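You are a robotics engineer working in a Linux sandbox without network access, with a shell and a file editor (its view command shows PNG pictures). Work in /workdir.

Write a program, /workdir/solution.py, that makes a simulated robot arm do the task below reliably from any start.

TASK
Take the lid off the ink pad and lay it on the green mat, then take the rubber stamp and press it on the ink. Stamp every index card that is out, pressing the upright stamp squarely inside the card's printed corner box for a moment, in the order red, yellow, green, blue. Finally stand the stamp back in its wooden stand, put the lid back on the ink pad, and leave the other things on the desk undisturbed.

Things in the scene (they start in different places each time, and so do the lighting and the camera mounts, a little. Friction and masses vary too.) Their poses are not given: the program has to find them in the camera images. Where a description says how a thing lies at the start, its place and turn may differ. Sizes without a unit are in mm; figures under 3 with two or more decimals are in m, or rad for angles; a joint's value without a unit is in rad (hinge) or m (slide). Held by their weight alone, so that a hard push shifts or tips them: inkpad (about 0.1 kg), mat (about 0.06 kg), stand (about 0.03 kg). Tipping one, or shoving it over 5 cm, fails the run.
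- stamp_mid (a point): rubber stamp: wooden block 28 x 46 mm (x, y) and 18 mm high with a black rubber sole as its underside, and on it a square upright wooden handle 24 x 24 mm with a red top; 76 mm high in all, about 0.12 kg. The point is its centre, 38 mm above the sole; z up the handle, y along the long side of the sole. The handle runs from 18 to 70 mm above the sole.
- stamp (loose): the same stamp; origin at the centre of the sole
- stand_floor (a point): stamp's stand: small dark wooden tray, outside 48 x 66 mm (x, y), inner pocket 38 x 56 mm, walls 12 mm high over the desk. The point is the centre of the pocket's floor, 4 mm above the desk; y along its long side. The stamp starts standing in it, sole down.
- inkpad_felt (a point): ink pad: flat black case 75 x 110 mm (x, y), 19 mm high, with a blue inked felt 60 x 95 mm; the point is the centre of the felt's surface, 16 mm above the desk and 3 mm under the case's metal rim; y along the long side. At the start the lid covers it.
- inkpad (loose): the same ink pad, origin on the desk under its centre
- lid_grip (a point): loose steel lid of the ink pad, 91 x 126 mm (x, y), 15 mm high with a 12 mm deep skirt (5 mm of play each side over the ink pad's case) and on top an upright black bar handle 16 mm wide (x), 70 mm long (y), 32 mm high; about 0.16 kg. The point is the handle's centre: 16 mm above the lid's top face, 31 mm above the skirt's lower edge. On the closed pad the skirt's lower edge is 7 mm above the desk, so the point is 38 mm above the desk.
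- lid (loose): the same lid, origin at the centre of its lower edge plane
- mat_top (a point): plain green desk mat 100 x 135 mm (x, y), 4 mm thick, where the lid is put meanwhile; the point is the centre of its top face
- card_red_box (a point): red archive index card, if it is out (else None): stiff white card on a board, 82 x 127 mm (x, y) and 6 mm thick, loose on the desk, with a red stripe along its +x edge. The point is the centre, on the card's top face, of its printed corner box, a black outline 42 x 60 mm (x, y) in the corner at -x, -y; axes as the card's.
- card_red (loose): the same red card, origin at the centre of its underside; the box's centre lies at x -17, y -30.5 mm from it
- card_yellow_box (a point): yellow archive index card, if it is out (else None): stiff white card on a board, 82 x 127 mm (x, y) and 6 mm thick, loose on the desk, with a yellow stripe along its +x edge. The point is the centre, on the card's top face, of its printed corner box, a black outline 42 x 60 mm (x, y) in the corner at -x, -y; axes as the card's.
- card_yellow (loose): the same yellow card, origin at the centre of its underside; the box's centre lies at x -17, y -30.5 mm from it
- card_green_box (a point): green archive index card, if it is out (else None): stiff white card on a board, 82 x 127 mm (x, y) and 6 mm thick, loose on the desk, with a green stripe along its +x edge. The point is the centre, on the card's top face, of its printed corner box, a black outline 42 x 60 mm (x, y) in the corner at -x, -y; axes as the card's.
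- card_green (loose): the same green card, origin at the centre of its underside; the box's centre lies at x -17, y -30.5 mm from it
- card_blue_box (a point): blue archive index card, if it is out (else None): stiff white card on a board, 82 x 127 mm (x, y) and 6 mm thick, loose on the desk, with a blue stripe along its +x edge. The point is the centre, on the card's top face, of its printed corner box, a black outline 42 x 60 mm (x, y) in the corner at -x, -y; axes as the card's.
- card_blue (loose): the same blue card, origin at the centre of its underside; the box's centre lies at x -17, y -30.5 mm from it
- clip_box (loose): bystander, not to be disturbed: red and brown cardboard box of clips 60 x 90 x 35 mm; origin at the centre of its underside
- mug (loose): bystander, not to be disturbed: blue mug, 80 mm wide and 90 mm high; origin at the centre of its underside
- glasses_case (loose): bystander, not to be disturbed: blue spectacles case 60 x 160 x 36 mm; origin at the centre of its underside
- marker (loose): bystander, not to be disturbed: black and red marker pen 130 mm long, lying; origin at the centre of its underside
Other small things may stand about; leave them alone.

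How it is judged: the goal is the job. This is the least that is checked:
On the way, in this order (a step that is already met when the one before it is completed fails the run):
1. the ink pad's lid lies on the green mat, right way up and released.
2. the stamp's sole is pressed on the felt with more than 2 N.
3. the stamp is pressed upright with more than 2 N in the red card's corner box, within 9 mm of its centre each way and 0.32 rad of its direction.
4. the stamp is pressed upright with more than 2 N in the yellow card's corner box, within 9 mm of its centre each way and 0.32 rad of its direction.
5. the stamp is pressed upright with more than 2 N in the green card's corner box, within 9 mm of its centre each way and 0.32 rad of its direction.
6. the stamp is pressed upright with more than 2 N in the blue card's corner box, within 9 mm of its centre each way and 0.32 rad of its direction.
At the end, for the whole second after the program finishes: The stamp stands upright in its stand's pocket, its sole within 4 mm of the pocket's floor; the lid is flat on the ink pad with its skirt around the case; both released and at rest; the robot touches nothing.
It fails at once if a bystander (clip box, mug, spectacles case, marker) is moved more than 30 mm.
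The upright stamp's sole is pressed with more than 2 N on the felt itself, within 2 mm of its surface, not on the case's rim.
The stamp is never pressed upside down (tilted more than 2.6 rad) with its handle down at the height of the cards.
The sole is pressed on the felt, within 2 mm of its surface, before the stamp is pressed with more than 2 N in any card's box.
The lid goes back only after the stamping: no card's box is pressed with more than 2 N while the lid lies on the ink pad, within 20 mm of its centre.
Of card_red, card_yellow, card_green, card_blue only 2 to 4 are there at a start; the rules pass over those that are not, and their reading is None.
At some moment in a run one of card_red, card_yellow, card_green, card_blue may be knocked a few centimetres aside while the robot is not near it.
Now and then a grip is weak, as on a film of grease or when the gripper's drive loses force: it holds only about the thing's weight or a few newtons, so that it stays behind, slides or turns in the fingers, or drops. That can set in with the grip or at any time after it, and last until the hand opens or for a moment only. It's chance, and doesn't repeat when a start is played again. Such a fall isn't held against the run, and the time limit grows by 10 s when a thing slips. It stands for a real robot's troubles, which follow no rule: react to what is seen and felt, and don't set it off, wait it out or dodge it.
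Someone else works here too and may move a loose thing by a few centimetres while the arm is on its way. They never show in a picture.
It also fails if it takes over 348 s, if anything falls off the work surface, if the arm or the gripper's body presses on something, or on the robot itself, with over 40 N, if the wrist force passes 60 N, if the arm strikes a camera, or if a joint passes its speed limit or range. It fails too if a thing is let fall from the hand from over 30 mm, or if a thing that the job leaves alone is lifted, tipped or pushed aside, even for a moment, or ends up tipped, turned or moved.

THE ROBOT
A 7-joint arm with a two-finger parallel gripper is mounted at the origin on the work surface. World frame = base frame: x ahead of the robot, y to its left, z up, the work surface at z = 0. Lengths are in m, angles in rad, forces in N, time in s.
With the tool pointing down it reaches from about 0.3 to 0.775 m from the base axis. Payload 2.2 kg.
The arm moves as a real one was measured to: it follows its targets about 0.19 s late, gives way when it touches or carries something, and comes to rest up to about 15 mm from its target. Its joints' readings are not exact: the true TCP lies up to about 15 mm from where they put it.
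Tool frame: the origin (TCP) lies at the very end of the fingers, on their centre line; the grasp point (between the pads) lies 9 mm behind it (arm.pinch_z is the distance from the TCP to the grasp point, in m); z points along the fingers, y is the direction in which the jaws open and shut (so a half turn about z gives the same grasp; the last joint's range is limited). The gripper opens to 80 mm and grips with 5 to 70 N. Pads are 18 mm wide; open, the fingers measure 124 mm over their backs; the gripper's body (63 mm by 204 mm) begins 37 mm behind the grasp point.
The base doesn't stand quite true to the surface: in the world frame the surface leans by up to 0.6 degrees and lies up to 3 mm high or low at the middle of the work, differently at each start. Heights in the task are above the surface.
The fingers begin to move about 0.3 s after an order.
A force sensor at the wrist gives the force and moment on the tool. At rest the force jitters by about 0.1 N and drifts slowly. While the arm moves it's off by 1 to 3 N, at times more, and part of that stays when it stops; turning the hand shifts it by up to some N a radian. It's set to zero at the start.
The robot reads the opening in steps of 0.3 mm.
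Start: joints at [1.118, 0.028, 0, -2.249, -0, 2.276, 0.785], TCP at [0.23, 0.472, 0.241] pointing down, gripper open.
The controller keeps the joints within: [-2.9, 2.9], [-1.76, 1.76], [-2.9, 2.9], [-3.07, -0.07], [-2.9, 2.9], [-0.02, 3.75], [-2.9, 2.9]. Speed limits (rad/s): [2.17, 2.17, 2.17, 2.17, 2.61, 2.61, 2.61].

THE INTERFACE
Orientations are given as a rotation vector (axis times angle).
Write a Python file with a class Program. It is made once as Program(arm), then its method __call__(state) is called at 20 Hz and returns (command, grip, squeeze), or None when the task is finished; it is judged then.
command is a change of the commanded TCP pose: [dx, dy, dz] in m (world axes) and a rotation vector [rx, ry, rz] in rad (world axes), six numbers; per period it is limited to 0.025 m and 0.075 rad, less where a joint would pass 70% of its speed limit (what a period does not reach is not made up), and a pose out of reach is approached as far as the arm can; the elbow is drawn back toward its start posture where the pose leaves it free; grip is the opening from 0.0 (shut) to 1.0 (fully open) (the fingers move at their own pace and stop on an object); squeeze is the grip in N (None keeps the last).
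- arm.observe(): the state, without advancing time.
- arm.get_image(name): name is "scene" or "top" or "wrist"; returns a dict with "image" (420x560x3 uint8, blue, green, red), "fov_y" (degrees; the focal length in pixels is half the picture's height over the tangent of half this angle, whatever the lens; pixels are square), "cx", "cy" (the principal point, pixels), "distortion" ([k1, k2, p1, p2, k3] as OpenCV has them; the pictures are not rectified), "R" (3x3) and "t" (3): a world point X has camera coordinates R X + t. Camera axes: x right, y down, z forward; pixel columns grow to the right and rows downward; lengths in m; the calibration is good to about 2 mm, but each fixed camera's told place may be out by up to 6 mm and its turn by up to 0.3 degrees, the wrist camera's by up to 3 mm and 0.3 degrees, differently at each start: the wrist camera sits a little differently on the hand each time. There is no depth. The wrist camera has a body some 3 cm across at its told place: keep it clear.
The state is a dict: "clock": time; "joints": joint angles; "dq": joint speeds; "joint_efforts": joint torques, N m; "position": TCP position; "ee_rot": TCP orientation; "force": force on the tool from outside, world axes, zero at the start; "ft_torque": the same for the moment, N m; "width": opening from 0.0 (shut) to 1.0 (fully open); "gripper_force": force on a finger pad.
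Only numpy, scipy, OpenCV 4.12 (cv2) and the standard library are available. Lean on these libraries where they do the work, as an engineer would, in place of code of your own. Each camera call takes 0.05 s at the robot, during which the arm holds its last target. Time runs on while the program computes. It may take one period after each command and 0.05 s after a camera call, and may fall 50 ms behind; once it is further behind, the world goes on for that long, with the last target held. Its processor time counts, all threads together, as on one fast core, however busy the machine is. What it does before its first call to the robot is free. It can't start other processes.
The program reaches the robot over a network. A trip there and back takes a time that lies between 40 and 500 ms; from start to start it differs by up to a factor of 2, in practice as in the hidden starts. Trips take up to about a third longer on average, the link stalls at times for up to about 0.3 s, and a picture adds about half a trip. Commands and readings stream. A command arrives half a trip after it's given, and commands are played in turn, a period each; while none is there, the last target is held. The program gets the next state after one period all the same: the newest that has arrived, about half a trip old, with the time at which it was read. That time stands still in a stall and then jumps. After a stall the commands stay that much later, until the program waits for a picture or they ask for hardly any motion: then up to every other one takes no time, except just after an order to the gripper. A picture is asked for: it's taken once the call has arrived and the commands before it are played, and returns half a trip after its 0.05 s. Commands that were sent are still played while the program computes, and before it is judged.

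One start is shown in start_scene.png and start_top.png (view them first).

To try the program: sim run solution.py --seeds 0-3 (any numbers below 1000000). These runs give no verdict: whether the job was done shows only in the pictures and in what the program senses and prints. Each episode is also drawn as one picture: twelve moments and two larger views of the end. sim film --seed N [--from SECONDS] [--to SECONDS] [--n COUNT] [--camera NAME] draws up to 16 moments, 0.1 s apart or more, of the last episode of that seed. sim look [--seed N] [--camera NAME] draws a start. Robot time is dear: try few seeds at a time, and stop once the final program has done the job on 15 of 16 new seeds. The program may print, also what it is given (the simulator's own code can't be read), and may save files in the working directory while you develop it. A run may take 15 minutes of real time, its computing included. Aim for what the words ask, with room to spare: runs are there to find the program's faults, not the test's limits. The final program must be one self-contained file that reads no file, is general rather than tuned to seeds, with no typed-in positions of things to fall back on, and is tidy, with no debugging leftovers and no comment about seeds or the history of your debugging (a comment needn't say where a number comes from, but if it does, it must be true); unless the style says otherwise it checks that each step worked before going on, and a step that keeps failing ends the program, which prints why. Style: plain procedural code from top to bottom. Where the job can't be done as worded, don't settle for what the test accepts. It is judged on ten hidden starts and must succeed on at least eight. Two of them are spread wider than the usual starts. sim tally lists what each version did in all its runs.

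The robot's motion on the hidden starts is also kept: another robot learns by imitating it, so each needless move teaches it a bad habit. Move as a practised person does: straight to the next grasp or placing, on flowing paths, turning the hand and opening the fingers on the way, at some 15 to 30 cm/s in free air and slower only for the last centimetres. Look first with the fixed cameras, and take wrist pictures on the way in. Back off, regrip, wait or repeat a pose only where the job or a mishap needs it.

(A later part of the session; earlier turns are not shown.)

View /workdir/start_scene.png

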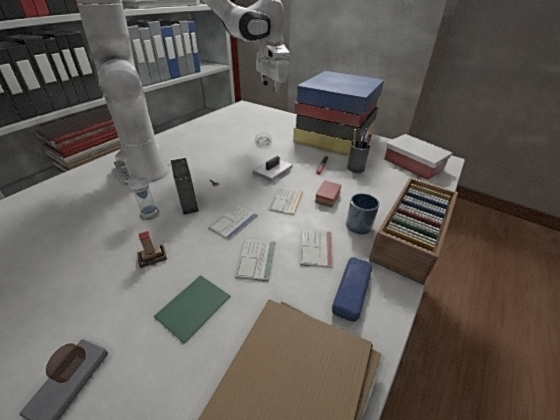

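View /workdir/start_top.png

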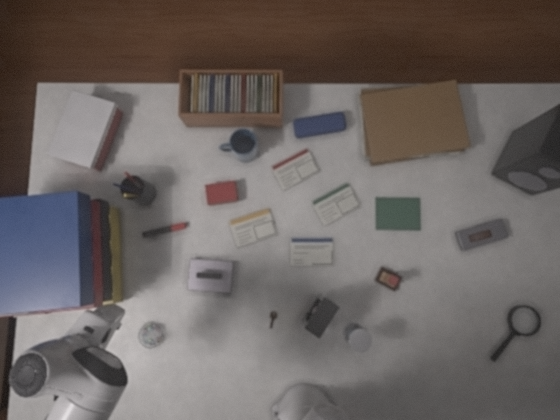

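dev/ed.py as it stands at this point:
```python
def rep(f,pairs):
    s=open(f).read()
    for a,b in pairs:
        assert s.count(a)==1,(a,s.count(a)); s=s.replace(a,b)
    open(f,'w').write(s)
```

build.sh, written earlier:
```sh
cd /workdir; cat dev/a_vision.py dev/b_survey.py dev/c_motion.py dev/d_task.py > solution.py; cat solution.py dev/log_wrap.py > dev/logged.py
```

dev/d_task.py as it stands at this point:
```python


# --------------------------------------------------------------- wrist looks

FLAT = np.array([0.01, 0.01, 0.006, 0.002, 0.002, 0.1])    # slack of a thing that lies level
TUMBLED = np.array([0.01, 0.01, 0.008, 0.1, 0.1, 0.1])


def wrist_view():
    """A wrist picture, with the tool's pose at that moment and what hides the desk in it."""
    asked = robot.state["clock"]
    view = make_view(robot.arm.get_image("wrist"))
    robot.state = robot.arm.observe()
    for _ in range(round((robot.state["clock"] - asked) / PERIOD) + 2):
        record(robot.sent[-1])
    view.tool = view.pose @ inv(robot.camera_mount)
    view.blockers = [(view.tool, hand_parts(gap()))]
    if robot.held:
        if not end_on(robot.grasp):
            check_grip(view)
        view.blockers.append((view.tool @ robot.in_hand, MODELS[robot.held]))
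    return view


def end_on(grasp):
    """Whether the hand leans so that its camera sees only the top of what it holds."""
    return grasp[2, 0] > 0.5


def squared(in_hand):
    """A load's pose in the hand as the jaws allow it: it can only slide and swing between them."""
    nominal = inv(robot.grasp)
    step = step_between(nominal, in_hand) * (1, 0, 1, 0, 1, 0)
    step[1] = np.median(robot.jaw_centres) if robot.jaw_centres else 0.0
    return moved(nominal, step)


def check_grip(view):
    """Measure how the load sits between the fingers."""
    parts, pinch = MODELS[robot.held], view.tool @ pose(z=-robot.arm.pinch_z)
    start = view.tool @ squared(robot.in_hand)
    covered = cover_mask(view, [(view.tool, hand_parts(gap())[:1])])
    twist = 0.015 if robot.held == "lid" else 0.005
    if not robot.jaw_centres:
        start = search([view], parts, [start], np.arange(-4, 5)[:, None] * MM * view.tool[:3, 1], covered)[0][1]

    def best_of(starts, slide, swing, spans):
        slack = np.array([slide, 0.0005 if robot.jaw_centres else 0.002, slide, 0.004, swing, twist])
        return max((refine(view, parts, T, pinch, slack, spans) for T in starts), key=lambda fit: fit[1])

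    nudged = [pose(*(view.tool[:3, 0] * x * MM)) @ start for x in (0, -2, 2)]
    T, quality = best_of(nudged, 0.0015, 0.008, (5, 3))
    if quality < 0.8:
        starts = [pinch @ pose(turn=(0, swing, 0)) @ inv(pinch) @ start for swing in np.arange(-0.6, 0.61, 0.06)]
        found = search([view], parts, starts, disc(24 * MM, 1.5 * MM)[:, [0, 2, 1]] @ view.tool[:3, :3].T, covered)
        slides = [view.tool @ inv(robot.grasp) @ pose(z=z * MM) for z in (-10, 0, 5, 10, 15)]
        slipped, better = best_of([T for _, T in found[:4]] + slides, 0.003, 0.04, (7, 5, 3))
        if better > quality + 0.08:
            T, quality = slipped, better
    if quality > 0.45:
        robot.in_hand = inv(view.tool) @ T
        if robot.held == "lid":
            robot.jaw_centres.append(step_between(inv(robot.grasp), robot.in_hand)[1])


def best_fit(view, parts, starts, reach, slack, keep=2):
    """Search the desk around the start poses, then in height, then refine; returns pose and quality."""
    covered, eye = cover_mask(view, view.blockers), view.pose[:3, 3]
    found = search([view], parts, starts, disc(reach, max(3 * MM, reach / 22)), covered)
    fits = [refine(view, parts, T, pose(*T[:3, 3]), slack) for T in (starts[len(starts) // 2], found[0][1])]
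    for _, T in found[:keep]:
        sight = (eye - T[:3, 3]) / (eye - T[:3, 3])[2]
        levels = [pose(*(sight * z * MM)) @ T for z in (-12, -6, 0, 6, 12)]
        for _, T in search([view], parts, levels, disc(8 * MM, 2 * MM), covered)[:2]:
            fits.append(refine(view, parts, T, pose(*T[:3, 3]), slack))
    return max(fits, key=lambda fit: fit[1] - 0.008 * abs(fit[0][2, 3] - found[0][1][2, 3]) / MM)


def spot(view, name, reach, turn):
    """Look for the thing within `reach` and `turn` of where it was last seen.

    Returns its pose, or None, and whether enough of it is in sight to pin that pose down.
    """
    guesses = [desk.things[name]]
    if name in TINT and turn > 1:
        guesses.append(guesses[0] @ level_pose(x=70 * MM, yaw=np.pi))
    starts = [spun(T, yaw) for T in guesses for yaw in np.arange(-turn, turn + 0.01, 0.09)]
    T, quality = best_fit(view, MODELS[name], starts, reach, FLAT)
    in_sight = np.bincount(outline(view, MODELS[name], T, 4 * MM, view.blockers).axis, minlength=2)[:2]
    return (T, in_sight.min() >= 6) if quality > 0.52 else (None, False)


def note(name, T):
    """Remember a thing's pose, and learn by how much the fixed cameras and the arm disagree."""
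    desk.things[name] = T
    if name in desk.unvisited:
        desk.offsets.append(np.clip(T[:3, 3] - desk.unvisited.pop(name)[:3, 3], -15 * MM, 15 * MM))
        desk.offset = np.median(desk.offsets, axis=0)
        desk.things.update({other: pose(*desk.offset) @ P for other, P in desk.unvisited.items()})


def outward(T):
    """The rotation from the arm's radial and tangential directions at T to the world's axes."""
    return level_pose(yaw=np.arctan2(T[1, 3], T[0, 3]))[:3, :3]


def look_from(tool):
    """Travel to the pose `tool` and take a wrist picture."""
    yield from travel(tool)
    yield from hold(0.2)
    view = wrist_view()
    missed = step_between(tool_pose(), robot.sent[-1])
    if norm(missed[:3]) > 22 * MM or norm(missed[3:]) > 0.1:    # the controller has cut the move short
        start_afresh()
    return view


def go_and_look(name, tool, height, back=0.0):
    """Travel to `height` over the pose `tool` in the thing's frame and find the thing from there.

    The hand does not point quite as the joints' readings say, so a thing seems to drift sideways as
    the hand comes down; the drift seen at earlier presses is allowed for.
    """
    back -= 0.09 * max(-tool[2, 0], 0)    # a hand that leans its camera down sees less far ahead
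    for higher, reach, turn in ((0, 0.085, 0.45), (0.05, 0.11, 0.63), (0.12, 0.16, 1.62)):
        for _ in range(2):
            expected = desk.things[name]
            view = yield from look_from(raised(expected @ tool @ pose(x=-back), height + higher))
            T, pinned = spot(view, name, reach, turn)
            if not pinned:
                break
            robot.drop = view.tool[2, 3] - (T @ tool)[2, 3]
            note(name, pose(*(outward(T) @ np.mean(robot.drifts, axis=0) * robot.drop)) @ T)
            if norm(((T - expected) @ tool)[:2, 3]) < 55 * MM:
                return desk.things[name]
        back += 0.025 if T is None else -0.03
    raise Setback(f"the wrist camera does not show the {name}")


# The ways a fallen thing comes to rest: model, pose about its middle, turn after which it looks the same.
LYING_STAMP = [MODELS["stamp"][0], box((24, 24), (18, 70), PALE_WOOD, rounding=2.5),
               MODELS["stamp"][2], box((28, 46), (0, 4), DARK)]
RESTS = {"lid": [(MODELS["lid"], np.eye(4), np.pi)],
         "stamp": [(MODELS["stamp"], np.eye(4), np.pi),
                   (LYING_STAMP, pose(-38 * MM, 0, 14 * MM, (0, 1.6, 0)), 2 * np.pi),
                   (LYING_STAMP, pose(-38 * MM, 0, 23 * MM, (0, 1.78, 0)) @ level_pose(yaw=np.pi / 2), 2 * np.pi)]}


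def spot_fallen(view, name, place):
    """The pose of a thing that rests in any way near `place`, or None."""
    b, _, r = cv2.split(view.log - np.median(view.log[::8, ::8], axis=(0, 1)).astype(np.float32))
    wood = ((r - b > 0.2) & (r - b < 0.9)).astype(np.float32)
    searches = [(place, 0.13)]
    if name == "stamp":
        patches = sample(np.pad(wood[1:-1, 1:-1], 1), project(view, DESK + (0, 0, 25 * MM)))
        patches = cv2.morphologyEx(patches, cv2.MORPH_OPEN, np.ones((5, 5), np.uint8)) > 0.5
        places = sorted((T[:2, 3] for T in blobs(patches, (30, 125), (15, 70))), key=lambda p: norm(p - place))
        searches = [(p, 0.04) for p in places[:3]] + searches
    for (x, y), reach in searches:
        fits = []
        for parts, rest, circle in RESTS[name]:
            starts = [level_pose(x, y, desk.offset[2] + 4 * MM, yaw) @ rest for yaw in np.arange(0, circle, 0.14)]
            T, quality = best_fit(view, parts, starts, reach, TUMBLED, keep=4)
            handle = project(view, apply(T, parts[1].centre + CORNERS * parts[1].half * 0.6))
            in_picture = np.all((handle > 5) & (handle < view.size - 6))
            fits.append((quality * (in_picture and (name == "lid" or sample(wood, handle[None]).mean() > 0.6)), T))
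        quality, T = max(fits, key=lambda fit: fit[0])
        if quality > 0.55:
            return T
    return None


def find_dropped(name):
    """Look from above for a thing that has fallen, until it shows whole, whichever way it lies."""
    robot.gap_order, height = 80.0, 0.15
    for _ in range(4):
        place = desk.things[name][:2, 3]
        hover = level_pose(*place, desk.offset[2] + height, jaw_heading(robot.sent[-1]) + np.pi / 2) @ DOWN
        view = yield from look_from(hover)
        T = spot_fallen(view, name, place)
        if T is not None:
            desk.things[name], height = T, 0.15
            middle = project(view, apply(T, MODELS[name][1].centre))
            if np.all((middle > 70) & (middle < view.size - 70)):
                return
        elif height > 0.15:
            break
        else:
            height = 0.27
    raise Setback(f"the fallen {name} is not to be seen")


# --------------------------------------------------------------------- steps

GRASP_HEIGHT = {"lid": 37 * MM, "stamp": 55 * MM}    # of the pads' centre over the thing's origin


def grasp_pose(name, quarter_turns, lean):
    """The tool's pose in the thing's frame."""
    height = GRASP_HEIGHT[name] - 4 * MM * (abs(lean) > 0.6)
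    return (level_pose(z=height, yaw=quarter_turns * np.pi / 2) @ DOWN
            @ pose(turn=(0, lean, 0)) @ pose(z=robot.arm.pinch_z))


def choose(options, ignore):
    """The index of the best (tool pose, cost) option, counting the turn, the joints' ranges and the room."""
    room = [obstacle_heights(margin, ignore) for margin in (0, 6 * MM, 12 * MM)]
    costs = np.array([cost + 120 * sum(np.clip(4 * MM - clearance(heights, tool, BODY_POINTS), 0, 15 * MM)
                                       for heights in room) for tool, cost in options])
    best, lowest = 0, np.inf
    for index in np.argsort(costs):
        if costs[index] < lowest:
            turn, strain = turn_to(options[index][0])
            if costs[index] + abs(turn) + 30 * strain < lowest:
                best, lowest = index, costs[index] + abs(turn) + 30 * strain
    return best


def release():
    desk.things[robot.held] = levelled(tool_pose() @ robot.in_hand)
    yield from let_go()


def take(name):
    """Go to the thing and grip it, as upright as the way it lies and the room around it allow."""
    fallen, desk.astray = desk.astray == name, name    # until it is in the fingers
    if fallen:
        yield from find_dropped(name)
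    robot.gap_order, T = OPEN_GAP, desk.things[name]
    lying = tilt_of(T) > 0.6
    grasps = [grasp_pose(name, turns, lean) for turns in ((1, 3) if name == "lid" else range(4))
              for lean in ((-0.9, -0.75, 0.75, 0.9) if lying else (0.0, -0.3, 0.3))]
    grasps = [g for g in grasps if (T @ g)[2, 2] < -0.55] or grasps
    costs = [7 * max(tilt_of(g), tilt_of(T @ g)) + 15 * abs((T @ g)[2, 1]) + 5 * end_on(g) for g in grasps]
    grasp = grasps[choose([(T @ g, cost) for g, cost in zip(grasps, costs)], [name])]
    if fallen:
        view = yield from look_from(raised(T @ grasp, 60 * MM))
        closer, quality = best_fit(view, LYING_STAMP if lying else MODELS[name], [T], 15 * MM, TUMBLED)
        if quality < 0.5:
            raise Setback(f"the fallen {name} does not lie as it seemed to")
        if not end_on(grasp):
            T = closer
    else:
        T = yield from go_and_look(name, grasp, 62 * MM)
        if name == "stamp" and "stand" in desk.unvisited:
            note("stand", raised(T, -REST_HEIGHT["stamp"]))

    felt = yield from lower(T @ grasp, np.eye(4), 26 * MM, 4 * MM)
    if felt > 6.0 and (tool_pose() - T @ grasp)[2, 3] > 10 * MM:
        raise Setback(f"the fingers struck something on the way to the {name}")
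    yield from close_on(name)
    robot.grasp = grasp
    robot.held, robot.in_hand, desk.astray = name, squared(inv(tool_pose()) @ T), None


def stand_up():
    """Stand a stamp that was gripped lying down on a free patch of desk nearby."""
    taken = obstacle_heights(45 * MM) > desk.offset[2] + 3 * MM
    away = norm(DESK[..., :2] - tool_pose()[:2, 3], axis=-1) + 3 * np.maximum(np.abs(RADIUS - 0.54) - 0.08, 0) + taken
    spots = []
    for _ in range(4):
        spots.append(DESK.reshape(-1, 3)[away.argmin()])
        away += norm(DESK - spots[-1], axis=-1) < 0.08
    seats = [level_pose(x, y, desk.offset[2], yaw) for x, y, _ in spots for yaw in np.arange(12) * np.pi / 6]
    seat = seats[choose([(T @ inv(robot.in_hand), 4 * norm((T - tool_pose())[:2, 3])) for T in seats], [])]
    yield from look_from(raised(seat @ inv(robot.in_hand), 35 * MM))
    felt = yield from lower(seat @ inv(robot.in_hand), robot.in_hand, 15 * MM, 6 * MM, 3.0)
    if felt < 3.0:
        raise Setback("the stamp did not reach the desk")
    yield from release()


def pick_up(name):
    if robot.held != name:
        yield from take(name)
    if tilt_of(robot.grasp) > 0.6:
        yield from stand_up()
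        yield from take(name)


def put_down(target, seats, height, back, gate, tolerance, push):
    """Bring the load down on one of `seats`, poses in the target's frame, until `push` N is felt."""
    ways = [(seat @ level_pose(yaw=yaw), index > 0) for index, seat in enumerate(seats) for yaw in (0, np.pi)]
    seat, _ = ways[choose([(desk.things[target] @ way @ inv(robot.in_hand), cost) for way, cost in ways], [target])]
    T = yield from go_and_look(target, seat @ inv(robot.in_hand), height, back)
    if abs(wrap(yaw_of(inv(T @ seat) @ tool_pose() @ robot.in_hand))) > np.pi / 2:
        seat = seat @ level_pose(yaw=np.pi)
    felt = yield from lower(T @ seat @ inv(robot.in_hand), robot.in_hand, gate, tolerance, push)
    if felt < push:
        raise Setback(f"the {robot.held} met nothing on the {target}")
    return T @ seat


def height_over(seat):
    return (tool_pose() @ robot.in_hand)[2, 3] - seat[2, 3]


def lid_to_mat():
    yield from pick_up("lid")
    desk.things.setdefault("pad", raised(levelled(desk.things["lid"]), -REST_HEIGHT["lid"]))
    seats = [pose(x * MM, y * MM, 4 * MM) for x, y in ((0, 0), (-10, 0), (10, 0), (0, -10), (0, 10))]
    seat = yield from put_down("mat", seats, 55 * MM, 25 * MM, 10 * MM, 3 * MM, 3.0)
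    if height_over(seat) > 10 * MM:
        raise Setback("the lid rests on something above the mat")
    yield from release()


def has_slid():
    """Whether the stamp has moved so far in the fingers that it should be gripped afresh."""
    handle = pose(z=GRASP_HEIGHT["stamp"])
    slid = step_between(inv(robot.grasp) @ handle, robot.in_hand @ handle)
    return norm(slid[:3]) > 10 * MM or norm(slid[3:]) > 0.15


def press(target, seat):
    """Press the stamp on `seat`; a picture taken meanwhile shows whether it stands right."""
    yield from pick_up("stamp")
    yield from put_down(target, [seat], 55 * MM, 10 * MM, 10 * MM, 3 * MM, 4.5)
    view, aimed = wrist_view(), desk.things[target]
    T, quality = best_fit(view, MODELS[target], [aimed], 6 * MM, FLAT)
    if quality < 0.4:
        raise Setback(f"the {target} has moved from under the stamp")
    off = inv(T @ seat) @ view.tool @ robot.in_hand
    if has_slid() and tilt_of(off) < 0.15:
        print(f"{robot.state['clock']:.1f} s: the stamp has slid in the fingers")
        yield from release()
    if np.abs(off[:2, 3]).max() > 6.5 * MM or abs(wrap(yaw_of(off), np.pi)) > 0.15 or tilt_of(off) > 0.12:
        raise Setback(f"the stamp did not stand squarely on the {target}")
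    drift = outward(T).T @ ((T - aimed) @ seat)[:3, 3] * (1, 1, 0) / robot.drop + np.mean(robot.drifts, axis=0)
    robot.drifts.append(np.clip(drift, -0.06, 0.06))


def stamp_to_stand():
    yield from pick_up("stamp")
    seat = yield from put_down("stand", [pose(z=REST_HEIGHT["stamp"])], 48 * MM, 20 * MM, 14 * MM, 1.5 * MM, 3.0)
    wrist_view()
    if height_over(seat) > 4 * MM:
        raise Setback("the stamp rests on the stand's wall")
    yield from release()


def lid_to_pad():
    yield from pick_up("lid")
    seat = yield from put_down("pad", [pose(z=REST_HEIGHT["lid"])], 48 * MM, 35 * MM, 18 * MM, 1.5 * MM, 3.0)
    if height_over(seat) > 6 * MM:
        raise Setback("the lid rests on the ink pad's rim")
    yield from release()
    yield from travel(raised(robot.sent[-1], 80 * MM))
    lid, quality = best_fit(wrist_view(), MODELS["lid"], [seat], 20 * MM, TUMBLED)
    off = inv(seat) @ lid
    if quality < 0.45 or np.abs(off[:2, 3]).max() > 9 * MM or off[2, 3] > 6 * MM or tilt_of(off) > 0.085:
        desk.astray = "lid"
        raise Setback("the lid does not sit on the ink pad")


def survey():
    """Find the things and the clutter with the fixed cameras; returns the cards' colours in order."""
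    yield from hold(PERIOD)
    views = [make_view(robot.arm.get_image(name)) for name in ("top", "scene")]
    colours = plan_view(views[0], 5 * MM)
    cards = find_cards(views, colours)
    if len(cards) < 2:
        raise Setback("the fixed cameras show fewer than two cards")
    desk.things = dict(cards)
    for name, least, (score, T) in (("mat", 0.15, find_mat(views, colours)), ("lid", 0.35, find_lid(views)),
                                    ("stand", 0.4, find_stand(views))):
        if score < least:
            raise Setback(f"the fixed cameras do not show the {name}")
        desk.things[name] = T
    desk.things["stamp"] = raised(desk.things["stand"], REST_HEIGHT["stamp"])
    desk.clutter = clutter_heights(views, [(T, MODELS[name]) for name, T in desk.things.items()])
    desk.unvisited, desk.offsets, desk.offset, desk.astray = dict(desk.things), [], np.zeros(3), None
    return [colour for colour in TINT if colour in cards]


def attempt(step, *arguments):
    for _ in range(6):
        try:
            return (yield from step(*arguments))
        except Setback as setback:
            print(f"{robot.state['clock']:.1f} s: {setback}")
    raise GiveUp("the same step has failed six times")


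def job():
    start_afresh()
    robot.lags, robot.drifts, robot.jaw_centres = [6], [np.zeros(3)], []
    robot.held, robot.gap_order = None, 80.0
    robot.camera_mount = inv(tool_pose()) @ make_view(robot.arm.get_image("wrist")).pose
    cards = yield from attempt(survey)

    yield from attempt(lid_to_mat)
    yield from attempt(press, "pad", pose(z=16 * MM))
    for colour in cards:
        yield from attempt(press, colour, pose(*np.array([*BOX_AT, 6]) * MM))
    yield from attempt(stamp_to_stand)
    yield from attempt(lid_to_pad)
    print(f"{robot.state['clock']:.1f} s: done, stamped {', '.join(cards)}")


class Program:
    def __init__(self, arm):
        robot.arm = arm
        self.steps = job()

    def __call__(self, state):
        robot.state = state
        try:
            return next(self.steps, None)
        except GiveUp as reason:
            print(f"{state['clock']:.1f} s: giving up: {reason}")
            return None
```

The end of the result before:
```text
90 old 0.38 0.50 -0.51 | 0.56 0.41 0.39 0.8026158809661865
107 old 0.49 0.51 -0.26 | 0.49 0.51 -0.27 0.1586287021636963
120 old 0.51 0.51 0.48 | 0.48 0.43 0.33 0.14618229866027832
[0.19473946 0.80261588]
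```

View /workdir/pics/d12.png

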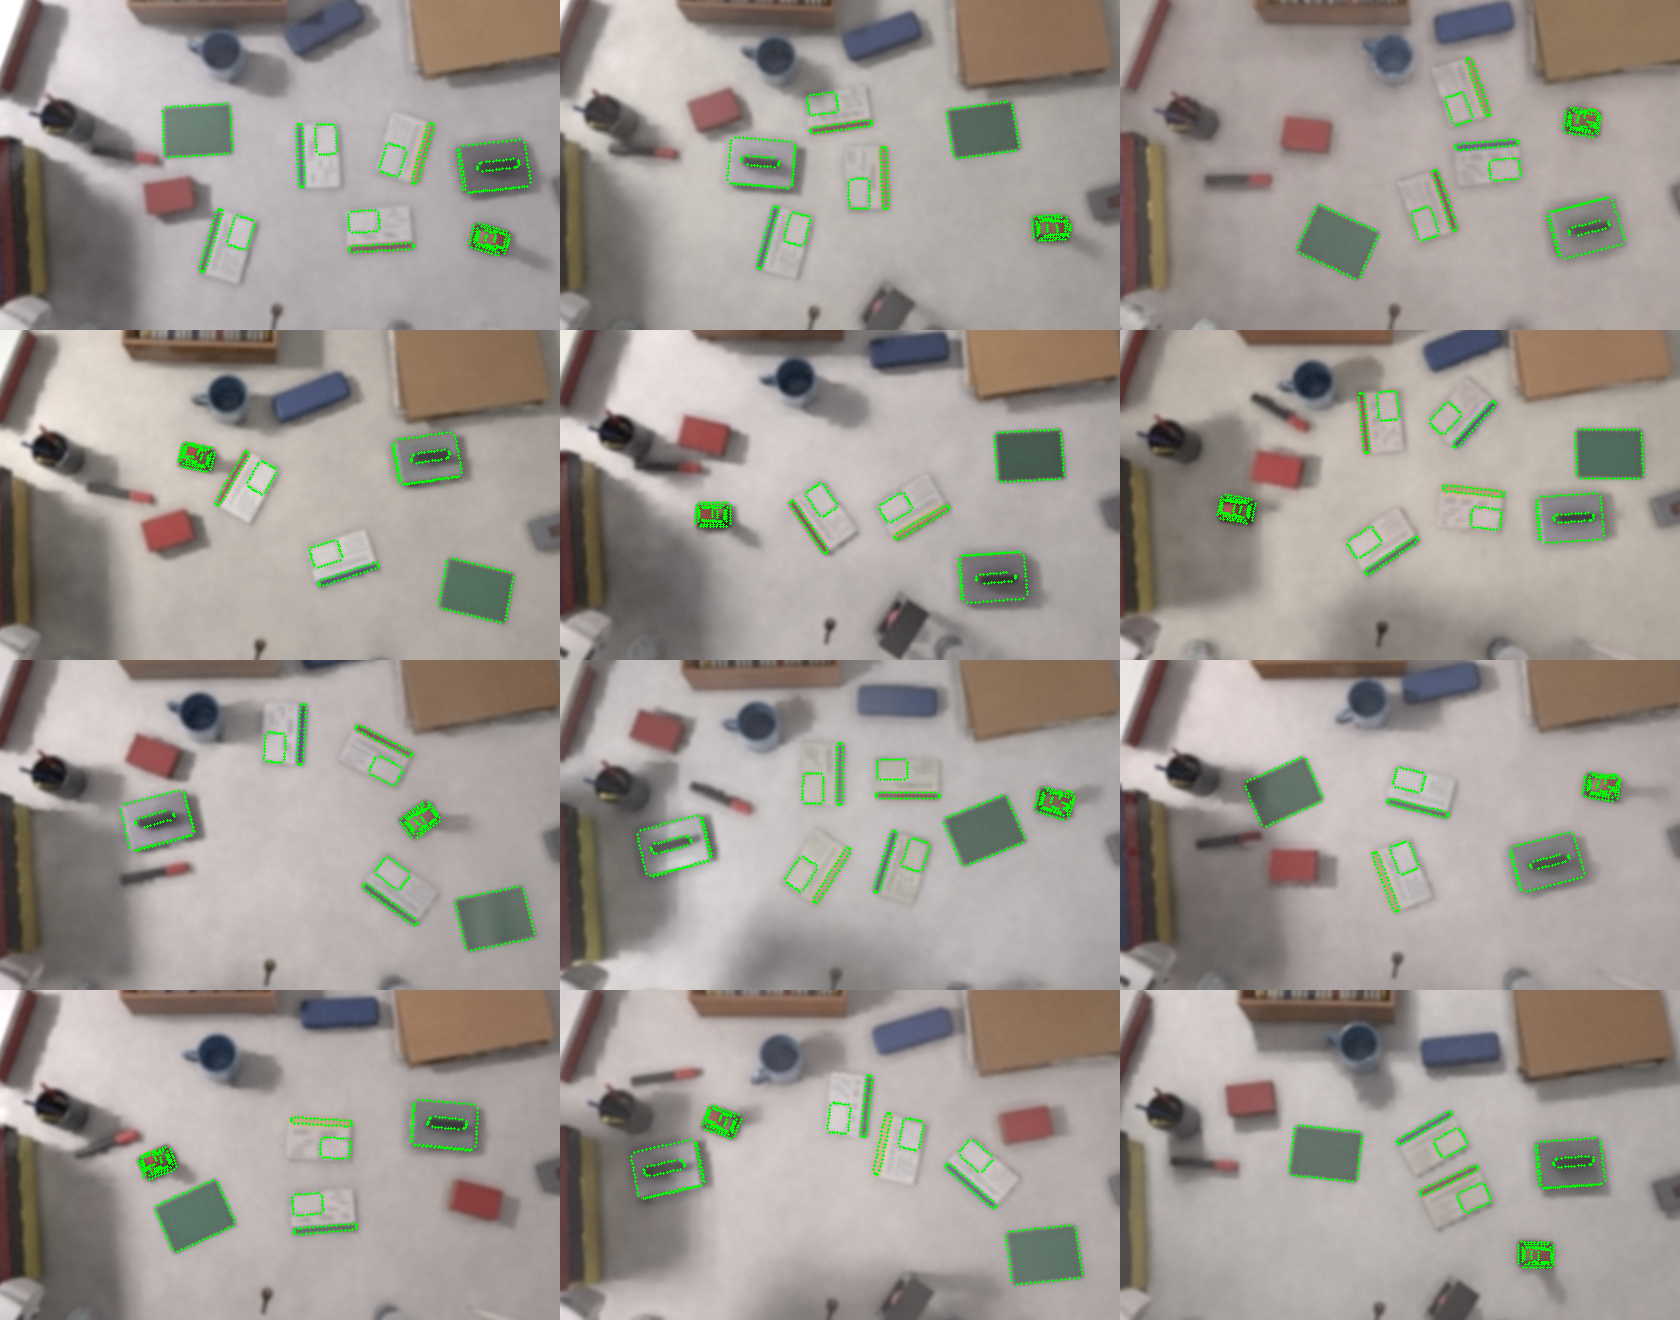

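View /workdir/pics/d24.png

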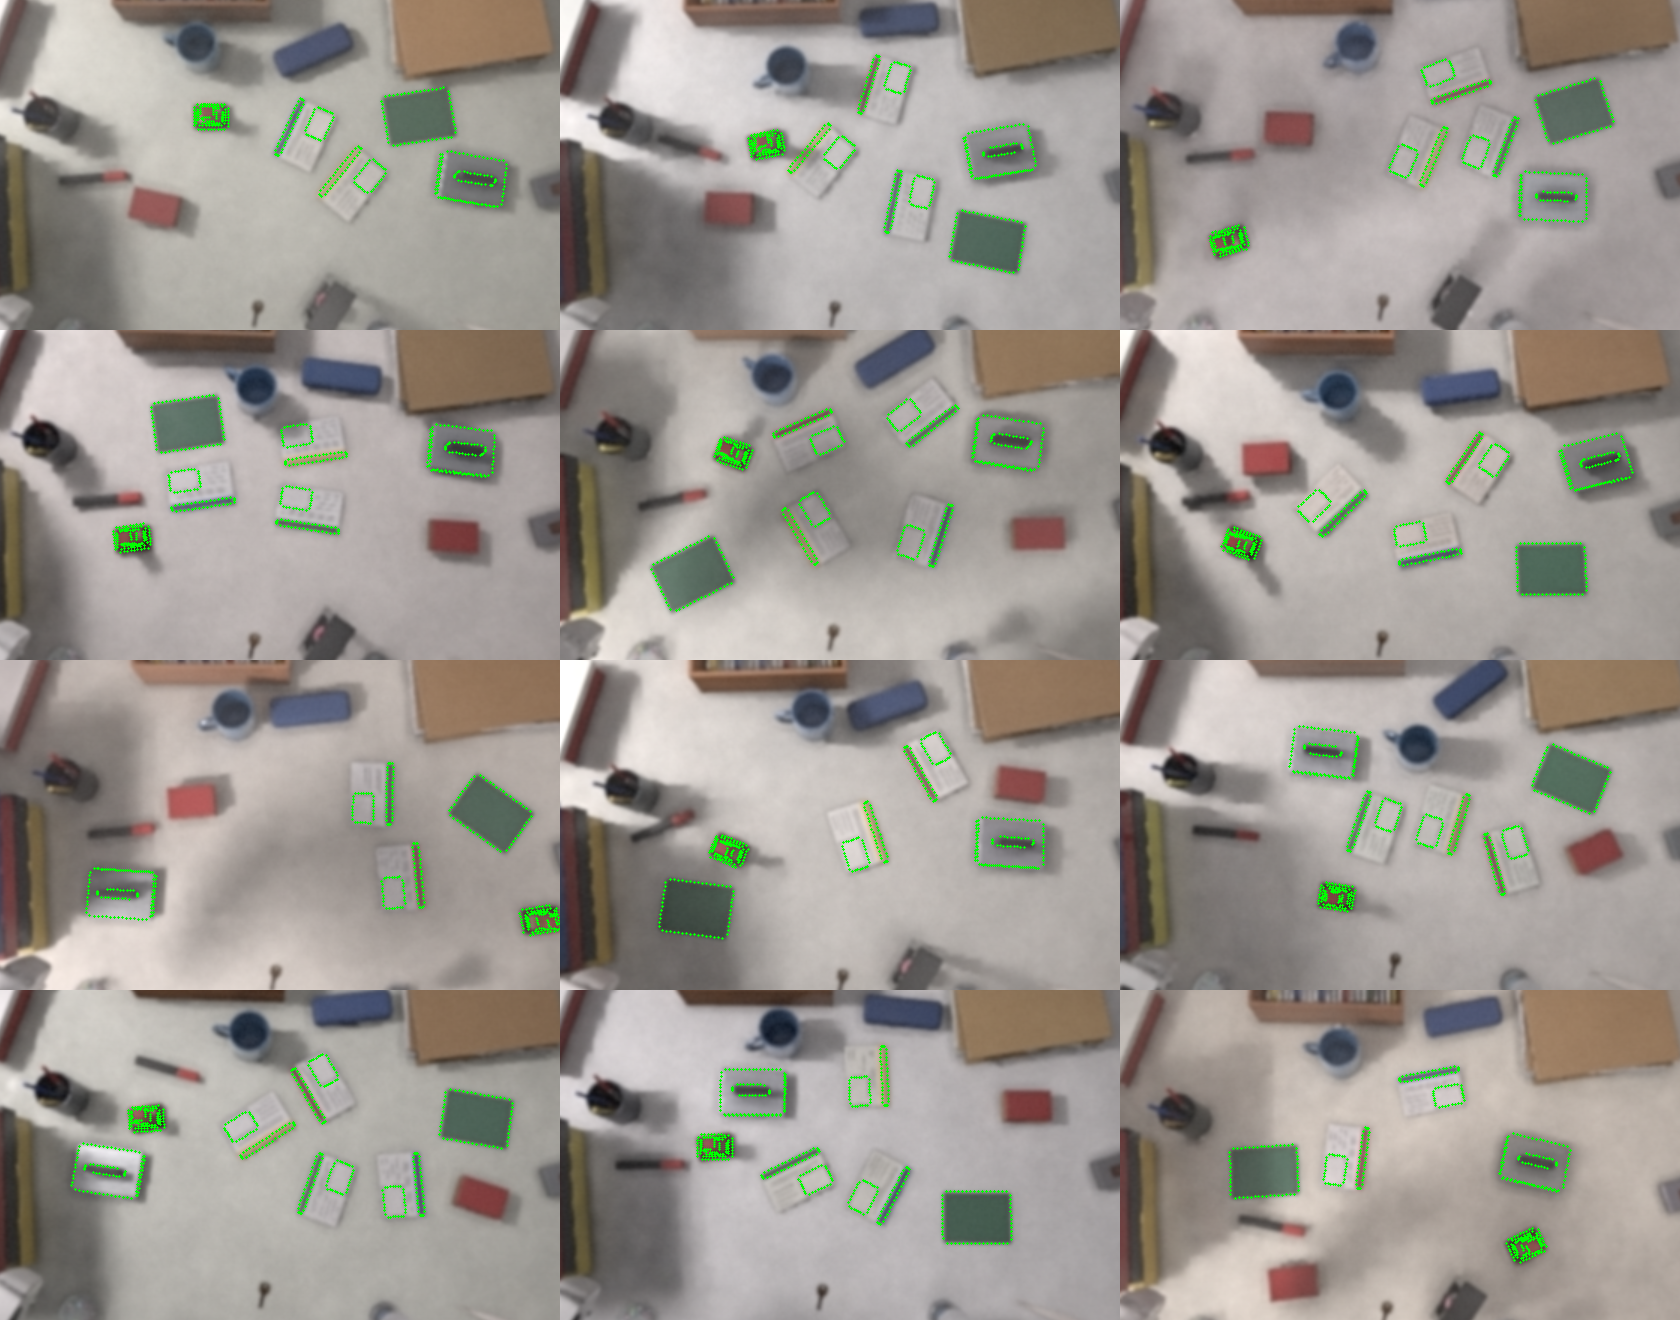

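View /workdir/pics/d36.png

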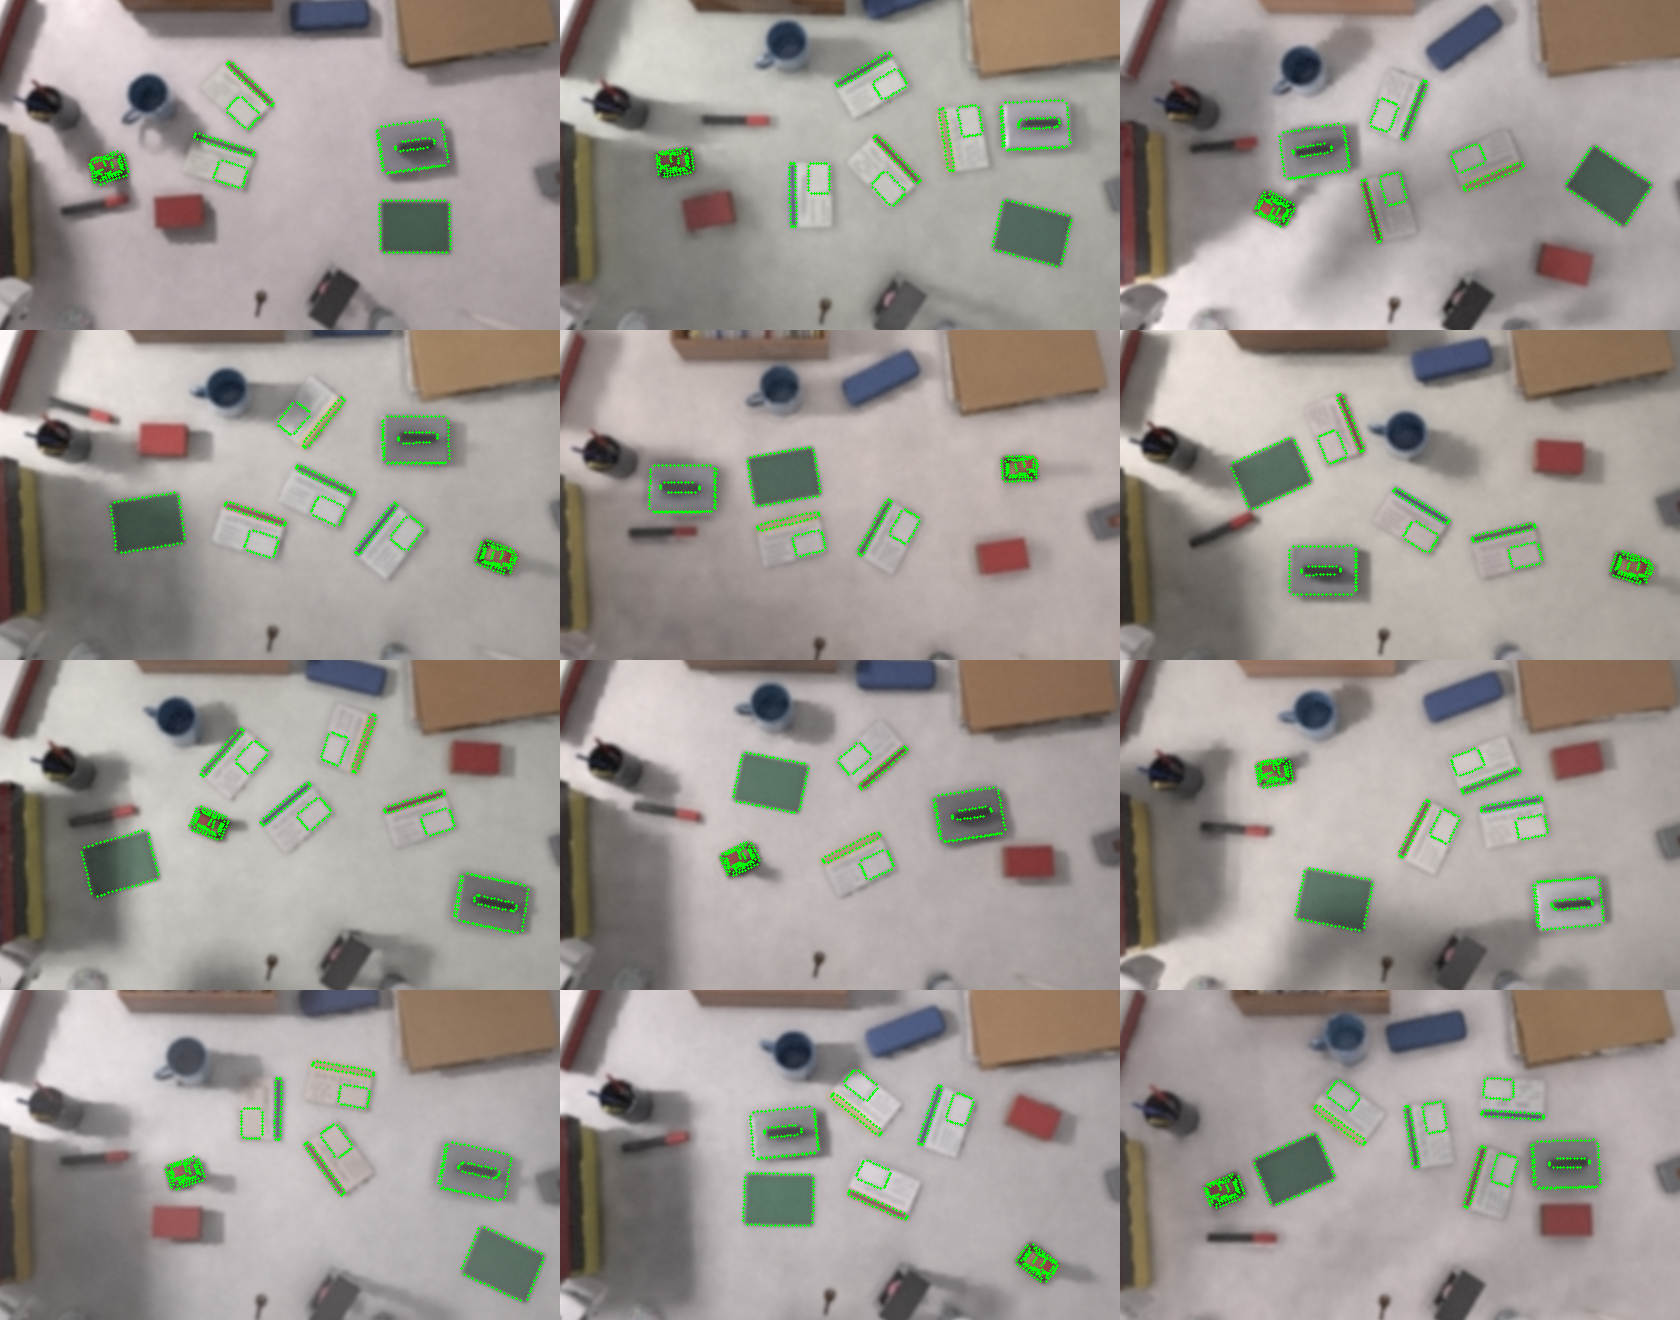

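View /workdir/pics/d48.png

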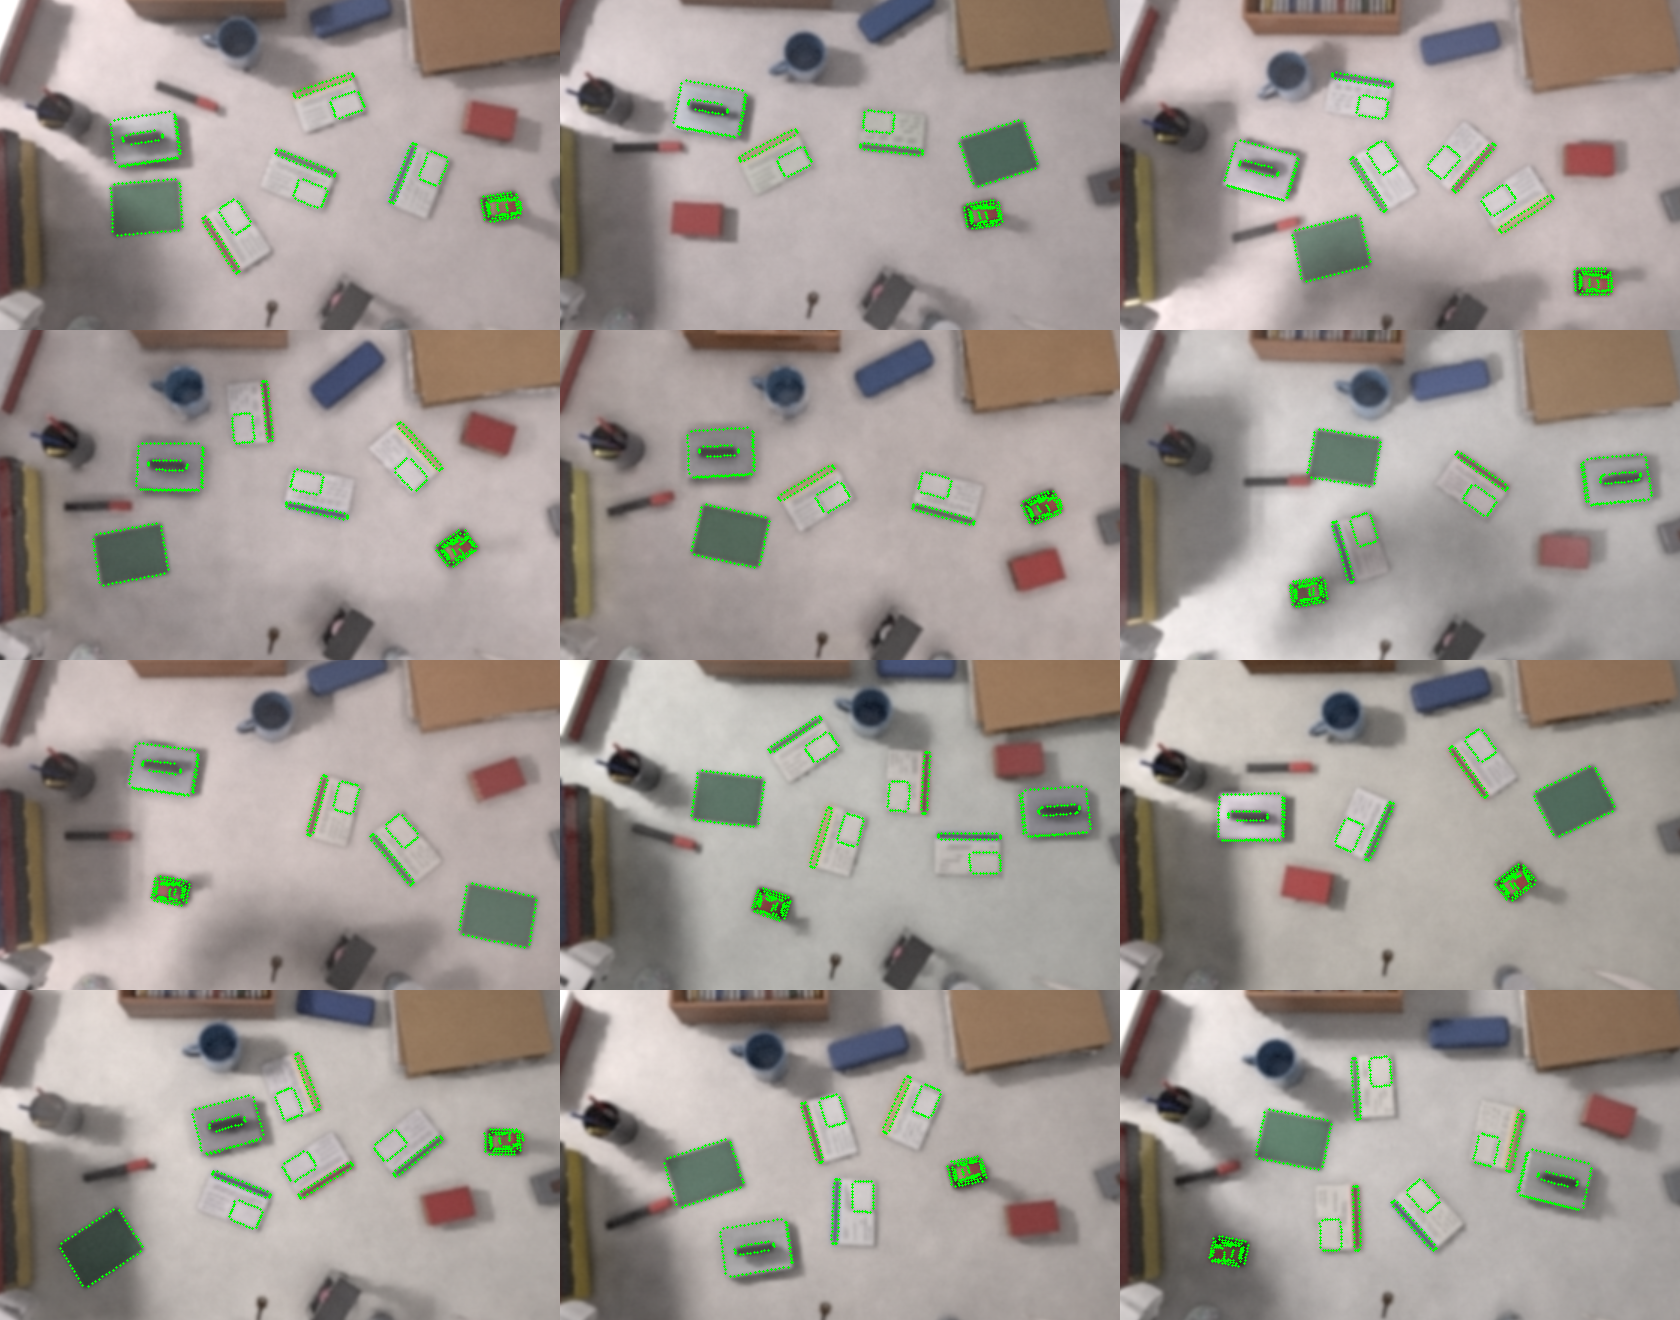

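```bash
cd /workdir && python3 - <<'E'
import sys; sys.path.insert(0,'dev')
from ed import rep
rep('dev/d_task.py',[
("    for _ in range(6):\n        try","    for robot.setbacks in range(6):\n        try"),
("    T = yield from go_and_look(target, seat @ inv(robot.in_hand), height, back)","    back += 10 * MM * (robot.setbacks % 3)    # another try gets another view\n    T = yield from go_and_look(target, seat @ inv(robot.in_hand), height, back)"),
("    seats = [pose(x * MM, y * MM, 4 * MM) for x, y in ((0, 0), (-10, 0), (10, 0), (0, -10), (0, 10))]\n","    seats = [level_pose(x * MM, y * MM, 4 * MM, yaw) for yaw in (0, -0.2, 0.2)\n             for x, y in ((0, 0), (-10, 0), (10, 0), (0, -10), (0, 10))]\n"),
("(seat @ level_pose(yaw=yaw), index > 0) for index, seat in enumerate(seats) for yaw in (0, np.pi)]","(seat @ level_pose(yaw=yaw), norm(step_between(seats[0], seat) * (100, 100, 0, 0, 0, 8)))\n            for seat in seats for yaw in (0, np.pi)]"),
('"""Bring the load down on one of `seats`, poses in the target\'s frame, until `push` N is felt."""','"""Bring the load down until `push` N is felt: on the first of `seats` (in the target\'s frame) if there is room."""'),
])
rep('dev/d_task.py',[("    for robot.setbacks in range(6):\n        try","    for count in range(6):\n        robot.setbacks = count\n        try")])
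E
sh dev/build.sh; cat > dev/brief.sh <<'E'
grep -v "lower\|OFF\|hand\[\|q0.[6-9]\|gripped\|drawn\|printed" out.txt; grep OFF out.txt | sed 's/.*OFF//' | awk '{print $1,$2}' | tr '\n' ' '; echo; grep "q0.[0-6]\|lean -*0.[1-9]" out.txt; grep lower out.txt | awk '{printf "%s:%s,%s,%s ",$3,$8,$9,$10}'
E
sim run dev/logged.py --seeds 101,103,106-111 > out.txt; sh dev/brief.sh
```

```text
seed 101: ran (59.82 s, 2.04 s of it while the program computed)
  peaks (forces smoothed over 0.04 s; joint_speed as a share of its limit): {'wrist_N': 6.75, 'joint_speed': 0.47}; upsets: ['card_red knocked at 38.6 s']
    58.4 s: done, stamped red, blue
    log 9720 drift 7.7 36.9 0.0
seed 103: ran (63.27 s, 1.68 s of it while the program computed)
  peaks (forces smoothed over 0.04 s; joint_speed as a share of its limit): {'wrist_N': 8.1, 'joint_speed': 0.49}; upsets: ['mat was moved 18 mm at 2.5 s', 'card_green knocked at 22.6 s']
    61.8 s: done, stamped red, yellow, green, blue
    log 8477 drift 1.8 18.8 0.0
seed 106: ran (53.07 s, 1.71 s of it while the program computed)
  peaks (forces smoothed over 0.04 s; joint_speed as a share of its limit): {'wrist_N': 7.91, 'joint_speed': 0.37}; upsets: ['card_yellow knocked at 43.6 s']
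    51.7 s: done, stamped yellow, green
    log 0343 drift 7.0 22.9 0.0
seed 107: ran (58.34 s, 1.93 s of it while the program computed)
  peaks (forces smoothed over 0.04 s; joint_speed as a share of its limit): {'wrist_N': 8.99, 'joint_speed': 0.48}; upsets: ['card_green knocked at 49.6 s']
    56.9 s: done, stamped red, green, blue
    log 2521 drift 8.2 21.3 0.0
seed 108: ran (55.68 s, 1.64 s of it while the program computed)
  peaks (forces smoothed over 0.04 s; joint_speed as a share of its limit): {'wrist_N': 11.51, 'joint_speed': 0.41}; upsets: ['mat was moved 27 mm at 2.6 s', 'card_red knocked at 52.2 s']
    54.2 s: done, stamped red, blue
    log 1956 drift 3.8 20.7 0.0
seed 109: ran (62.02 s, 2.04 s of it while the program computed)
  peaks (forces smoothed over 0.04 s; joint_speed as a share of its limit): {'wrist_N': 7.16, 'joint_speed': 0.4}
    60.6 s: done, stamped red, green, blue
    log 6547 drift 12.5 28.6 0.0
seed 110: ran (63.71 s, 2.83 s of it while the program computed)
  peaks (forces smoothed over 0.04 s; joint_speed as a share of its limit): {'wrist_N': 6.7, 'joint_speed': 0.44}; upsets: ['card_blue knocked at 47.2 s']
    39.1 s: the stamp rests on the stand's wall
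    43.2 s: the stamp rests on the stand's wall
    62.2 s: done, stamped red, blue
    log 8670 drift 21.5 26.1 0.0
seed 111: ran (65.84 s, 2.98 s of it while the program computed)
  peaks (forces smoothed over 0.04 s; joint_speed as a share of its limit): {'wrist_N': 6.84, 'joint_speed': 0.55}; upsets: ['card_red knocked at 12.4 s']
    64.4 s: done, stamped red, blue
    log 8474 drift 17.8 21.3 0.0
8 run
[-0.3 2.6 [0.9 -0.7 [1.4 -1.1 [-0.8 0.9 [-0.4 -0.1 [0.8 -1.7 [-0.2 -1.2 [-0.6 -1.0 [0.7 -3.7 [0.1 -0.6 [-0.1 0.4 [-0.4 -0.1 [1.9 1.0 [1.0 -0.2 [0.7 1.1 [1.2 -0.5 [-0.2 -0.1 [-1.7 -1.3 [1.3 -3.6 [1.5 -1.9 [1.0 -1.4 [1.0 -0.5 [-0.1 1.8 [0.5 0.0 [-1.8 -1.5 [-0.4 -0.6 [-0.2 0.6 [1.4 0.8 
     16.8 stamp q0.68 d[7.8 2.2 -2.3 -0 -0 -139]
      3.0 lid q0.67 d[9.7 -13.0 2.0 -1 -2 -63]
     23.2 pad q0.66 d[0.5 1.6 0.2 -0 -0 -6] hand[-0.9 1.7 0.3 2 -28 -1] OFF[-0.8 0.9 -0.8] -0.004
     61.8 lid q0.63 d[2.2 -1.4 -0.6 -28 -19 -3]
     23.7 pad q0.67 d[-0.1 1.4 -0.1 -0 -0 -4] hand[-0.2 0.4 1.3 -3 -20 -1] OFF[1.2 -0.5 -0.3] -0.014
     15.1 stamp q0.67 d[-12.1 -1.6 6.0 0 -1 4]
     14.0 mat q0.21 d[-52.3 88.4 -0.1 0 -0 90] hand[2.4 0.9 2.5 3 -16 4]
2.3s:1.5,-1.9,3.9 3.3s:2.9,0.4,-1.1 3.0s:0.8,0.3,0.5 2.4s:1.3,-0.2,-0.1 3.9s:-0.0,-0.4,0.3 3.1s:-0.1,-0.8,3.0 2.1s:1.2,2.0,3.8 3.0s:1.1,0.3,-1.5 2.2s:-0.2,0.6,3.5 2.3s:1.0,-0.4,2.6 2.8s:0.2,0.4,2.3 2.1s:0.7,0.2,3.1 3.3s:1.2,-0.5,0.8 3.5s:1.4,0.6,0.7 2.3s:2.5,0.7,7.0 3.0s:0.3,-0.9,-1.2 2.1s:0.4,0.4,2.2 2.1s:0.3,-0.7,2.4 2.6s:-0.0,-0.2,-0.8 2.5s:1.2,-0.4,1.9 1.9s:2.1,-1.0,3.0 2.4s:1.4,0.5,-1.5 2.6s:0.3,-0.5,-1.5 2.4s:0.2,0.7,0.2 2.6s:0.3,-0.6,-0.4 3.2s:0.5,0.4,0.1 2.2s:0.4,-0.4,1.5 2.1s:0.1,-0.1,5.7 2.8s:0.7,0.6,-0.5 2.5s:-0.3,0.8,3.5 2.5s:0.9,-0.3,2.4 2.5s:3.2,-0.7,0.7 2.5s:1.5,1.0,1.1 2.3s:1.4,0.9,3.3 3.2s:1.0,0.5,-0.5 2.0s:1.4,-0.8,-0.5 2.7s:1.2,-0.2,0.6 2.6s:0.6,0.1,1.0 2.4s:0.8,0.2,-0.7 2.6s:1.1,-1.5,0.8 2.1s:1.9,-0.6,4.1 3.2s:0.6,1.1,-3.1 2.9s:0.7,-0.1,-1.3 2.3s:-0.8,0.8,2.5 2.4s:0.5,1.3,7.3 2.5s:0.0,0.1,8.1 3.2s:0.9,1.0,0.3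 2.4s:1.4,0.0,3.6 3.6s:2.3,-0.9,1.7 2.4s:2.5,0.8,-1.1 2.8s:0.0,0.6,-0.8 2.4s:0.8,-0.7,-1.5 2.6s:-1.8,0.6,-0.6 2.3s:1.3,0.4,-0.2
```

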